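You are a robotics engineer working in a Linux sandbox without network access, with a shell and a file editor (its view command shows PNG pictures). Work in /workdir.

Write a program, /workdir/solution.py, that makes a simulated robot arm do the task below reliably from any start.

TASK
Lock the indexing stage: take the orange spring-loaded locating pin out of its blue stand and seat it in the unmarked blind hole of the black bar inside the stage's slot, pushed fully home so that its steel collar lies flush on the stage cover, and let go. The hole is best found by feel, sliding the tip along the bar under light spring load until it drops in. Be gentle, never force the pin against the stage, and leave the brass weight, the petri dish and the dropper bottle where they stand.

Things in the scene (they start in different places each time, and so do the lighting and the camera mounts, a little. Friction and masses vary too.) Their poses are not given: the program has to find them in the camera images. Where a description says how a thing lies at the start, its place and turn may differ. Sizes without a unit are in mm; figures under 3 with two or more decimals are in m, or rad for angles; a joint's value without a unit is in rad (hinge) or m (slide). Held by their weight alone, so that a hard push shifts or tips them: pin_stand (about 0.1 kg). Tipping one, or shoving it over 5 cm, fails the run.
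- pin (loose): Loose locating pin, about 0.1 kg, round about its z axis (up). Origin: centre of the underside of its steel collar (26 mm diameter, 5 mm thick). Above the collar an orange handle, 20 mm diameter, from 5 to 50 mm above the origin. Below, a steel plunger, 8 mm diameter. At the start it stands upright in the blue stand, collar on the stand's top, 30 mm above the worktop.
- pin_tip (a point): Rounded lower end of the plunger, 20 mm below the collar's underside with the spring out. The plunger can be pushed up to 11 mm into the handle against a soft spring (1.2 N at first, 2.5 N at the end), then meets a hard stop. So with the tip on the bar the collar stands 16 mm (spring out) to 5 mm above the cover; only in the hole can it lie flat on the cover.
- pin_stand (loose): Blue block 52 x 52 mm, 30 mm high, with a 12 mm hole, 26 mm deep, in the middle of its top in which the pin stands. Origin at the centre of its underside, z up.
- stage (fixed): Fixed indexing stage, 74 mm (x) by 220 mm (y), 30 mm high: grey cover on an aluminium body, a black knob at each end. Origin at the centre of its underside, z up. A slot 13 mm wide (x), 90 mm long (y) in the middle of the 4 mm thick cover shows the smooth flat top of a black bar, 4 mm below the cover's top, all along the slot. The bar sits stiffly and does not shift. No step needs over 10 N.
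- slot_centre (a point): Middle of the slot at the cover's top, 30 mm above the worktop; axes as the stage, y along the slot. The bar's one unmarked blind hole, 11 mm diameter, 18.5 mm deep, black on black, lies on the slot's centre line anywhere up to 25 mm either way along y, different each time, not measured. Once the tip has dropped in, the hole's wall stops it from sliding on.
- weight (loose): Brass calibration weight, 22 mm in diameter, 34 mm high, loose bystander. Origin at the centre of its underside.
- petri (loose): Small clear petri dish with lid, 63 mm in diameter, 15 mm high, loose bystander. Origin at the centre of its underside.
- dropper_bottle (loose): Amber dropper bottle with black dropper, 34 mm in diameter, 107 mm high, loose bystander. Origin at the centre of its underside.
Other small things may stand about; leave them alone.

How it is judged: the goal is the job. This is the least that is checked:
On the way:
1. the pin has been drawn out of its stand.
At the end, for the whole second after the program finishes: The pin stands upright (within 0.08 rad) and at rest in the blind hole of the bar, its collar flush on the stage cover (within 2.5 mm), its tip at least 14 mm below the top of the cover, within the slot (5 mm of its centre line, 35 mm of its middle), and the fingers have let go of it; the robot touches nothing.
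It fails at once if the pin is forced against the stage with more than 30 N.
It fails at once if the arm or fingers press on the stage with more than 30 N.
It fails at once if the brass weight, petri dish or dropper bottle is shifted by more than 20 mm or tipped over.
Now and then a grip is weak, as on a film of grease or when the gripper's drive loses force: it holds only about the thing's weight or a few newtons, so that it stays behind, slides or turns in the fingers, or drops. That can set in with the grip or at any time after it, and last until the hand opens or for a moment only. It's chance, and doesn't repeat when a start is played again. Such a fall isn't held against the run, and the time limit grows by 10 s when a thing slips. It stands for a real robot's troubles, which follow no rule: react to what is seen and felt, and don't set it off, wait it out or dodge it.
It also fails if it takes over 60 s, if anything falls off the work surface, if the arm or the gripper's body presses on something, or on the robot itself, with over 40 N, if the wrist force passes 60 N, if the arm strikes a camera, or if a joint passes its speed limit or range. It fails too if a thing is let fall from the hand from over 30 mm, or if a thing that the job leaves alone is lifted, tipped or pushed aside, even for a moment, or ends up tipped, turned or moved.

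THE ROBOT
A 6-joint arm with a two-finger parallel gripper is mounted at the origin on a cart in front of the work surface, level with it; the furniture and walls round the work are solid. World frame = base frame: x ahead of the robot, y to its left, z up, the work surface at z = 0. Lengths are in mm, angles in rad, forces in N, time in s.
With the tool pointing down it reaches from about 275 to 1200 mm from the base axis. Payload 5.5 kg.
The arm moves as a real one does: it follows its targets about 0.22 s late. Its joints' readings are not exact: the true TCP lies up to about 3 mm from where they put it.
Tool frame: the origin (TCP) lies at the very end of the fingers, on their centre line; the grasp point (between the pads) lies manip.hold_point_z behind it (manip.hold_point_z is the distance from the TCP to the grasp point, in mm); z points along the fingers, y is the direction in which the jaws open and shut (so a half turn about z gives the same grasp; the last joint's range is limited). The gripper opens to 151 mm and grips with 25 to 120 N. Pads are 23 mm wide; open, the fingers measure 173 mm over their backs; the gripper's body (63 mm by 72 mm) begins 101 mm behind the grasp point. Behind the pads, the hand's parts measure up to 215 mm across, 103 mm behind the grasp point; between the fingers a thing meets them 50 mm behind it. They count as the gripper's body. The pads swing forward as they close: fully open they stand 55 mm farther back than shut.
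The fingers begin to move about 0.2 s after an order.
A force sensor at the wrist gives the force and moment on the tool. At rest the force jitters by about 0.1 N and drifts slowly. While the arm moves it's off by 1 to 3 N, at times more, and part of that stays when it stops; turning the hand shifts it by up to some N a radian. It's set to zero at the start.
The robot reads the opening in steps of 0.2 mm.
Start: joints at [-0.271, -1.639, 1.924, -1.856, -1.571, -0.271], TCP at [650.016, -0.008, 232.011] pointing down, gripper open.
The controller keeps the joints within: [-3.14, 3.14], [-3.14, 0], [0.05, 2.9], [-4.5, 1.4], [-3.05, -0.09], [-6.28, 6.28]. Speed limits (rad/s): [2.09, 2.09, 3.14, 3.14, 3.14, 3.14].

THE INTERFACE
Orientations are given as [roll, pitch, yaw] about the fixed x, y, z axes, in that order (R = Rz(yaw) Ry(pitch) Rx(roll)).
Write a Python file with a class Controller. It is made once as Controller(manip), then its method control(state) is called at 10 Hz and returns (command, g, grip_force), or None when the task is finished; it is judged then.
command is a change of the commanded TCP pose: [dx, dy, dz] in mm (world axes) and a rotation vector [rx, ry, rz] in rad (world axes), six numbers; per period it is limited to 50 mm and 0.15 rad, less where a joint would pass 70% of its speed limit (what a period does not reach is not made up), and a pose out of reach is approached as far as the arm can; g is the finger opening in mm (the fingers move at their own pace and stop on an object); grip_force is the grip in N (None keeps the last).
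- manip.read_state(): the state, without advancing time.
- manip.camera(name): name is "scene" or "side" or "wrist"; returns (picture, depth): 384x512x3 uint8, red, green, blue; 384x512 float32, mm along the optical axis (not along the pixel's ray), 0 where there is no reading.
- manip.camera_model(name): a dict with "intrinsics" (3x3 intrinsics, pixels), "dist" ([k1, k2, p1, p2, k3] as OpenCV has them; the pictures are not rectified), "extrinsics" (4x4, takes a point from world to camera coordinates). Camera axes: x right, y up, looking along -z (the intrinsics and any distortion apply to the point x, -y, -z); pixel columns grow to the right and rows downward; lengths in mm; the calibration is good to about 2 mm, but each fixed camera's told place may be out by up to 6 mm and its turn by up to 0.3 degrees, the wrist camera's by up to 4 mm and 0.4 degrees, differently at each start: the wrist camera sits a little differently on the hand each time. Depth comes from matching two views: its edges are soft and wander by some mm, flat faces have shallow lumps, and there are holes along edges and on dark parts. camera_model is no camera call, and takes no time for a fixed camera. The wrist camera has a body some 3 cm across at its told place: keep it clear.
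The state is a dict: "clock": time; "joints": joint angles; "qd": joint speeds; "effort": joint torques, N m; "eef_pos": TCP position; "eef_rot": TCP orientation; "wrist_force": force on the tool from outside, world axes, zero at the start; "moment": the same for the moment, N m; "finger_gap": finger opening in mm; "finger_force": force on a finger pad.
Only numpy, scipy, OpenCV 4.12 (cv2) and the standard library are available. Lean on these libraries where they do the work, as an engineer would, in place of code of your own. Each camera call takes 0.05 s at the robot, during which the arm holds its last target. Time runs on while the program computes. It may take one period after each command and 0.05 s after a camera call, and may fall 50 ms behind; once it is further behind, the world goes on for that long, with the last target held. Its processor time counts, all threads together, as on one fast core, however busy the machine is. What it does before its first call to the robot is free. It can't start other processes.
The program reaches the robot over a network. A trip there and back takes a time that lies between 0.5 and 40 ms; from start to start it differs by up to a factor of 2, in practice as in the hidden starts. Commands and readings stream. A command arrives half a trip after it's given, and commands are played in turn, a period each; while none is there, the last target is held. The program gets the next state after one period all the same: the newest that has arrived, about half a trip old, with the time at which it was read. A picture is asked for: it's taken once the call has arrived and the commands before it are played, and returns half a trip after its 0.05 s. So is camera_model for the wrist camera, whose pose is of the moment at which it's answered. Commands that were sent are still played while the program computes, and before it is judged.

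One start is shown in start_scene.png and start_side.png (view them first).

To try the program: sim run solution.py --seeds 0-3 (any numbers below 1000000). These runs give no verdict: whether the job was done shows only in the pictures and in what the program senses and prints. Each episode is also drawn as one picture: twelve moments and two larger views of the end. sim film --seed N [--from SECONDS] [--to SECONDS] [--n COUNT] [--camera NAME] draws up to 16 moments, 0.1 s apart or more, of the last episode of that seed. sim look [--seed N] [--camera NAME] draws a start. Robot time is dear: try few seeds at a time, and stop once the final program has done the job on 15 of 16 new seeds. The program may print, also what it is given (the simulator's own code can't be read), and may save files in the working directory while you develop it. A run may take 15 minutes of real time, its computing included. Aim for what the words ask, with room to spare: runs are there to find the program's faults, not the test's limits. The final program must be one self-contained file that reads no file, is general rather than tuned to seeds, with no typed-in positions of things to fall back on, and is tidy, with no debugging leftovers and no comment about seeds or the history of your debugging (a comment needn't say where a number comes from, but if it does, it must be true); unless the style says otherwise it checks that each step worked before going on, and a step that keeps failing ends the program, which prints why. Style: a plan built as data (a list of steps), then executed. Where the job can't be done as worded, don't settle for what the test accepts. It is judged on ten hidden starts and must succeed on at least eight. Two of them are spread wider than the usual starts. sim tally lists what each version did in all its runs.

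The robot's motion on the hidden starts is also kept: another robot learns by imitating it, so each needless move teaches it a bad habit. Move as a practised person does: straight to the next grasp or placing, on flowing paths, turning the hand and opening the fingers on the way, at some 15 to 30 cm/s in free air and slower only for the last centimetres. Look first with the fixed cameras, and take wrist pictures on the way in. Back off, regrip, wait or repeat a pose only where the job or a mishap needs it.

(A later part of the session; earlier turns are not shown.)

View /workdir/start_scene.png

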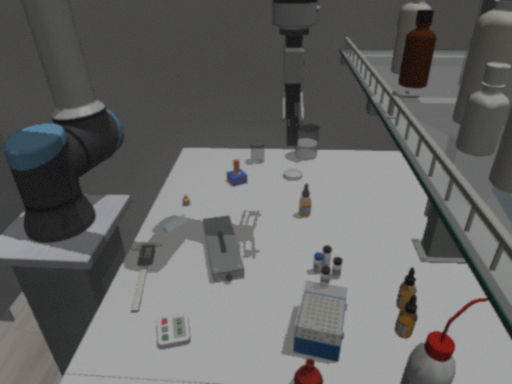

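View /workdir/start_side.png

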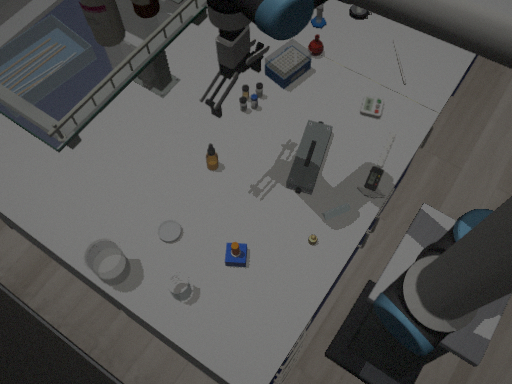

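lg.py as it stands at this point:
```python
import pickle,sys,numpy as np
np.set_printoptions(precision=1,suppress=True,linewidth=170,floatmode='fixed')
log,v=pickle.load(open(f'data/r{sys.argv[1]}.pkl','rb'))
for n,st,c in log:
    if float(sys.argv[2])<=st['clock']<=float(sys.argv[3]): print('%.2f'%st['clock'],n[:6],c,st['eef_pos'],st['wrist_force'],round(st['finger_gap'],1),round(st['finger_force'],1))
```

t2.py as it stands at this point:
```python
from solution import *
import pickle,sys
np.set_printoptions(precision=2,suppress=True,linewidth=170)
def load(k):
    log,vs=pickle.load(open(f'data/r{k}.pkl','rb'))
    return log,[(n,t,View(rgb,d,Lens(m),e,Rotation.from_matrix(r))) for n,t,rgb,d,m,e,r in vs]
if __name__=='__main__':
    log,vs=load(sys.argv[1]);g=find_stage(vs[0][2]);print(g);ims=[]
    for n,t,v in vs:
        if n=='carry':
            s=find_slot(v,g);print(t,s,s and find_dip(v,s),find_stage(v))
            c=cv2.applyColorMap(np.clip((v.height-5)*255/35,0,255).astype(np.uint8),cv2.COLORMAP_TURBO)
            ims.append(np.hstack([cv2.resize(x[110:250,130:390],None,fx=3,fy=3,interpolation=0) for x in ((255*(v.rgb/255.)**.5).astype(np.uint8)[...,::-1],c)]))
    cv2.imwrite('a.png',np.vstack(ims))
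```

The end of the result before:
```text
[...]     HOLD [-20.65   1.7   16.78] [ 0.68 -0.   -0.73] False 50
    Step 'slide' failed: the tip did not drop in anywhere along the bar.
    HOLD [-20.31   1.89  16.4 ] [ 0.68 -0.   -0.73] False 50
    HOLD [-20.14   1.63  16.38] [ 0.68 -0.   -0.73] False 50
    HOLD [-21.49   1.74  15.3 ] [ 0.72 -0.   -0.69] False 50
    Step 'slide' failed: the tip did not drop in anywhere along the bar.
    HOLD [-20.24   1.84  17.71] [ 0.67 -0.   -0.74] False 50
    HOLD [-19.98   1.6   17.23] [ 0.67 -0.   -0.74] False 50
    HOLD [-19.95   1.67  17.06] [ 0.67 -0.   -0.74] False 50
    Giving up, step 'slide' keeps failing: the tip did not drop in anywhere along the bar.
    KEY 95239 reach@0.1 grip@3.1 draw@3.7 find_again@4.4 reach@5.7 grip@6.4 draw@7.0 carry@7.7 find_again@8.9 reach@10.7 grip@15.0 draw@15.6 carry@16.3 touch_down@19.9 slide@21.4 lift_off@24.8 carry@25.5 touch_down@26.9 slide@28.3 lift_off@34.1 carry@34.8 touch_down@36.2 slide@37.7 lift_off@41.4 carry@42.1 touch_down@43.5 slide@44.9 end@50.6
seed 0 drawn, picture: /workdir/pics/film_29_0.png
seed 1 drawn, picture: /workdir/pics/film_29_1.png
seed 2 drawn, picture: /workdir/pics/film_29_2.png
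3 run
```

```bash
cd /workdir; python3 lg.py 95239 3.5 4.6; python3 lg.py 95239 20.6 24.8; python3 lg.py 125 17.6 20; cat > t5.py <<'E'
from t2 import *
ims=[]
for k in sys.argv[1:]:
    log,vs=load(k);g=find_stage(vs[0][2]);first=True
    for n,t,v in vs:
        if n in('carry',):
            st=min(log,key=lambda l:abs(l[1]['clock']-t+.15))[1]
            s=find_slot(v,g);print(k,t,s,s and find_dip(v,s),st['eef_rot'],st['eef_pos'])
            c=cv2.applyColorMap(np.clip((v.height+5)*255/45,0,255).astype(np.uint8),cv2.COLORMAP_TURBO)
            if first: ims.append([v.rgb[...,::-1],c])
        if n=='touch_down' and first: ims[-1].append(v.rgb[...,::-1]);first=False
cv2.imwrite('a.png',np.vstack([np.hstack([r[0],r[1],r[-1]]) for r in ims]))
E
python3 t5.py 54349 125 95239
```

View /workdir/a.png

View /workdir/pics/film_29_2.png

```text
3.51 grip [460.2 305.7  44.4] [460.2 305.7  44.6] [ 0.2 -0.2  0.1] 38.4 0.0
3.61 grip [460.2 305.7  44.5] [460.2 305.7  44.3] [ 0.0 -0.3  0.2] 22.3 0.0
3.71 draw [460.2 305.7  48.5] [460.6 305.9  44.7] [-0.3 -0.1  4.8] 17.5 50.1
3.81 draw [460.2 305.7  58.4] [460.5 305.8  44.8] [0.6 0.2 0.8] 17.5 49.5
3.91 draw [460.2 305.7  71.2] [460.0 305.7  45.7] [-0.1  0.1 -0.8] 19.6 5.0
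4.01 draw [460.2 305.7  84.2] [460.0 305.7  50.1] [ 0.6  0.4 -1.3] 19.6 2.4
4.11 draw [460.2 305.7  94.5] [460.1 305.7  58.1] [-0.3 -0.4 -0.7] 19.6 2.0
4.21 draw [460.2 305.7 104.8] [460.2 305.7  68.7] [-0.3  0.1 -0.2] 19.6 1.3
4.38 find_a [460.2 305.7 110.0] [460.6 305.8  85.7] [-0.5 -0.2  0.2] 0.6 0.0
4.47 find_a [460.2 305.7 110.0] [460.4 305.8  93.6] [-0.6  0.3  0.4] 0.0 0.0
4.58 find_a [460.2 305.7 110.0] [460.4 305.8 101.0] [0.1 0.2 0.6] -0.0 0.0
20.74 touch_ [575.7 -81.8  74.6] [579.9 -91.7  85.3] [-0.0  0.8 -0.8] 15.6 50.4
20.84 touch_ [575.7 -81.8  72.1] [578.1 -87.3  81.8] [-0.3  0.1 -0.8] 15.6 50.4
20.94 touch_ [575.7 -81.8  69.6] [576.8 -84.3  78.5] [-0.3 -0.0 -0.9] 15.6 50.4
21.04 touch_ [575.7 -81.8  67.1] [576.2 -82.9  75.6] [-0.1  0.7 -0.5] 15.6 50.4
21.14 touch_ [575.7 -81.8  67.1] [575.9 -82.2  73.0] [-0.3 -0.1 -0.9] 15.6 50.4
21.24 touch_ [575.7 -81.8  67.1] [575.8 -82.0  70.4] [-0.4  0.5 -1.1] 15.6 50.4
21.34 touch_ [575.7 -81.8  67.1] [575.7 -81.8  68.6] [-0.0  0.1 -1.0] 15.6 50.4
21.44 slide [576.2 -80.8  67.1] [575.7 -81.8  67.7] [-0.0 -0.1 -1.0] 15.6 50.4
21.54 slide [576.6 -79.8  67.1] [575.7 -81.8  67.3] [ 0.0  0.0 -0.9] 15.6 50.4
21.64 slide [577.1 -78.8  67.1] [575.8 -81.5  67.1] [-0.1 -0.1 -0.8] 15.6 50.4
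21.74 slide [577.5 -77.8  67.1] [576.1 -80.8  67.1] [-0.1 -0.1 -0.7] 15.6 50.4
21.84 slide [578.0 -76.8  67.1] [576.5 -80.0  67.0] [ 0.2 -0.4 -1.0] 15.6 50.4
21.94 slide [578.4 -75.8  67.1] [576.9 -79.0  67.0] [-0.0 -0.4 -0.7] 15.6 50.4
22.04 slide [578.9 -74.8  67.1] [577.4 -78.1  67.0] [-0.0 -0.2 -0.9] 15.6 50.4
22.14 slide [579.3 -73.8  67.1] [577.8 -77.1  67.0] [-0.1 -0.1 -0.6] 15.6 50.4
22.24 slide [579.8 -72.8  67.1] [578.3 -76.1  67.0] [ 0.1 -0.2 -1.0] 15.6 50.4
22.34 slide [580.2 -71.8  67.1] [578.7 -75.1  67.0] [ 0.1 -0.1 -0.8] 15.6 50.4
22.44 slide [580.7 -70.8  67.1] [579.2 -74.1  67.0] [-0.3 -0.4 -1.0] 15.6 50.4
22.54 slide [581.1 -69.8  67.1] [579.6 -73.1  67.0] [-0.1 -0.4 -0.9] 15.6 50.4
22.64 slide [581.6 -68.7  67.1] [580.0 -72.1  67.0] [-0.0 -0.2 -0.6] 15.6 50.4
22.74 slide [582.0 -67.7  67.1] [580.5 -71.1  67.0] [-0.1 -0.3 -0.7] 15.6 50.4
22.84 slide [582.5 -66.7  67.1] [580.9 -70.0  67.0] [-0.2 -0.0 -0.9] 15.6 50.4
22.94 slide [582.9 -65.7  67.1] [581.4 -69.1  67.0] [-0.1 -0.1 -0.9] 15.6 50.4
23.04 slide [583.4 -64.7  67.1] [581.8 -68.0  67.0] [-0.2 -0.0 -0.9] 15.6 50.4
23.14 slide [583.8 -63.7  67.1] [582.3 -67.0  67.0] [-0.2 -0.2 -0.5] 15.6 50.4
23.24 slide [584.3 -62.7  67.1] [582.7 -66.0  67.0] [-0.1 -0.2 -0.9] 15.6 50.4
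23.34 slide [584.7 -61.7  67.1] [583.2 -65.1  67.0] [-0.0 -0.1 -0.7] 15.6 50.4
23.44 slide [585.2 -60.7  67.1] [583.7 -64.0  67.0] [-0.1 -0.1 -0.6] 15.6 50.4
23.54 slide [585.6 -59.7  67.1] [584.1 -63.0  67.0] [-0.1 -0.0 -0.8] 15.6 50.4
23.64 slide [586.1 -58.7  67.1] [584.5 -62.0  67.0] [-0.1 -0.1 -0.9] 15.6 50.4
23.74 slide [586.5 -57.7  67.1] [585.0 -61.0  67.0] [ 0.0  0.0 -0.7] 15.6 50.4
23.84 slide [587.0 -56.7  67.1] [585.5 -60.0  67.0] [-0.1 -0.3 -0.6] 15.6 50.4
23.94 slide [587.4 -55.7  67.1] [585.9 -59.0  67.0] [-0.2 -0.4 -0.8] 15.6 50.4
24.04 slide [587.9 -54.7  67.1] [586.3 -58.0  67.0] [-0.1 -0.2 -0.9] 15.6 50.4
24.14 slide [588.3 -53.7  67.1] [586.8 -57.0  67.0] [ 0.2  0.1 -0.6] 15.6 50.4
24.24 slide [588.8 -52.7  67.1] [587.2 -56.0  67.0] [ 0.0 -0.0 -0.7] 15.6 50.4
24.34 slide [589.2 -51.7  67.1] [587.7 -55.0  67.0] [-0.3 -0.3 -0.8] 15.6 50.4
24.44 slide [589.7 -50.7  67.1] [588.1 -54.0  67.0] [-0.1 -0.2 -1.0] 15.6 50.4
24.54 slide [590.1 -49.7  67.1] [588.6 -53.0  67.0] [-0.0 -0.3 -0.5] 15.6 50.4
24.64 slide [590.6 -48.7  67.1] [589.0 -52.0  67.0] [ 0.1 -0.3 -0.7] 15.6 50.4
24.74 slide [591.0 -47.7  67.1] [589.5 -51.0  67.0] [-0.1 -0.2 -1.0] 15.6 50.4
17.62 touch_ [424.9 -11.3  61.7] [424.9 -10.8  67.7] [-0.8  0.5 -1.1] 15.6 50.8
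17.73 touch_ [424.9 -11.3  61.7] [425.0 -11.1  65.2] [-0.2  1.7  0.2] 15.6 50.9
17.82 touch_ [424.9 -11.3  61.7] [425.0 -11.2  63.4] [-0.1  1.4  0.5] 15.6 50.9
17.93 slide [425.4 -12.3  61.7] [424.9 -11.2  62.4] [-0.2  1.3  0.7] 15.6 50.9
18.02 slide [425.8 -13.3  61.7] [425.0 -11.3  62.1] [-0.4  1.4  0.7] 15.6 50.9
18.12 slide [426.3 -14.3  61.7] [425.1 -11.6  61.9] [-0.3  1.2  0.9] 15.6 50.9
18.23 slide [426.8 -15.3  61.7] [425.4 -12.3  61.8] [-0.4  1.0  1.0] 15.6 50.9
18.32 slide [427.2 -16.3  61.7] [425.9 -13.1  61.8] [-0.3  1.3  0.8] 15.6 50.9
18.43 slide [427.7 -17.3  61.7] [426.3 -14.0  61.8] [-0.2  1.2  0.8] 15.6 50.9
18.52 slide [428.2 -18.3  61.7] [426.8 -15.0  61.8] [-0.1  1.2  1.0] 15.6 50.9
18.62 slide [428.6 -19.3  61.7] [427.2 -16.0  61.8] [0.2 0.9 0.5] 15.6 50.9
18.73 slide [429.1 -20.3  61.7] [427.8 -17.0  61.8] [1.2 0.4 0.5] 15.6 50.8
18.82 slide [429.6 -21.3  61.7] [428.3 -17.9  61.8] [1.2 1.4 0.5] 15.6 50.9
18.93 slide [430.0 -22.3  61.7] [428.7 -18.9  61.8] [1.1 2.1 0.5] 15.6 51.0
19.02 slide [430.5 -23.2  61.7] [429.2 -19.9  61.8] [0.8 3.0 0.5] 15.6 51.1
19.12 slide [429.7 -16.8  61.7] [429.7 -20.8  61.8] [0.4 3.8 0.2] 15.6 51.2
19.23 push_h [428.9 -10.3  61.7] [430.1 -21.6  61.7] [0.1 3.8 0.7] 15.6 51.3
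19.38 push_h [429.1 -10.1  59.9] [430.0 -19.1  61.7] [ 0.5  1.0 -2.9] 15.6 50.9
19.48 push_h [429.2 -10.3  58.1] [429.5 -15.8  61.5] [ 1.1 -2.1 -1.3] 15.6 50.7
19.58 push_h [429.3 -10.6  56.3] [429.3 -13.2  61.3] [  2.9 -11.5   0.8] 15.4 51.1
19.68 push_h [429.3 -10.6  60.3] [429.2 -11.9  60.3] [  1.6 -13.6   1.3] 15.4 51.2
19.78 push_h [429.3 -10.6  60.3] [429.1 -11.4  58.9] [  2.0 -13.9   1.2] 15.4 51.3
19.88 push_h [429.3 -10.6  60.3] [429.0 -11.3  58.9] [  1.4 -13.2   1.4] 15.4 51.4
54349 16.3167 Slot(centre=array([562.22, -71.77,  30.  ]), along=array([0.47, 0.88, 0.  ])) 21.225107830488554 [ 3.14 -0.95 -1.79] [641.47 -13.19 105.92]
125 16.2667 Slot(centre=array([424.41,  -7.19,  30.  ]), along=array([-0.43,  0.9 ,  0.  ])) -5.870954479975143 [-3.14 -1.11 -1.12] [434.53  83.73 105.07]
125 22.1667 Slot(centre=array([424.46,  -7.44,  30.  ]), along=array([-0.43,  0.9 ,  0.  ])) -4.868897625490063 [ 3.14 -1.01 -1.13] [439.55  78.06 102.12]
95239 19.875 Slot(centre=array([581.  , -82.91,  30.  ]), along=array([0.41, 0.91, 0.  ])) 2.612547060890259 [ 3.14 -0.81  1.19] [ 607.65 -156.76  117.58]
95239 26.875 Slot(centre=array([580.85, -82.57,  30.  ]), along=array([0.41, 0.91, 0.  ])) 2.385559472408116 [-3.14 -0.75  1.15] [ 601.45 -153.41  120.44]
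95239 36.175 Slot(centre=array([580.83, -82.56,  30.  ]), along=array([0.41, 0.91, 0.  ])) 2.3377195659309624 [-3.14 -0.75  1.15] [ 601.45 -152.79  120.22]
95239 43.4583 Slot(centre=array([580.81, -82.56,  30.  ]), along=array([0.41, 0.91, 0.  ])) 2.705395145873098 [-3.14 -0.74  1.15] [ 601.7  -152.46  122.05]
```

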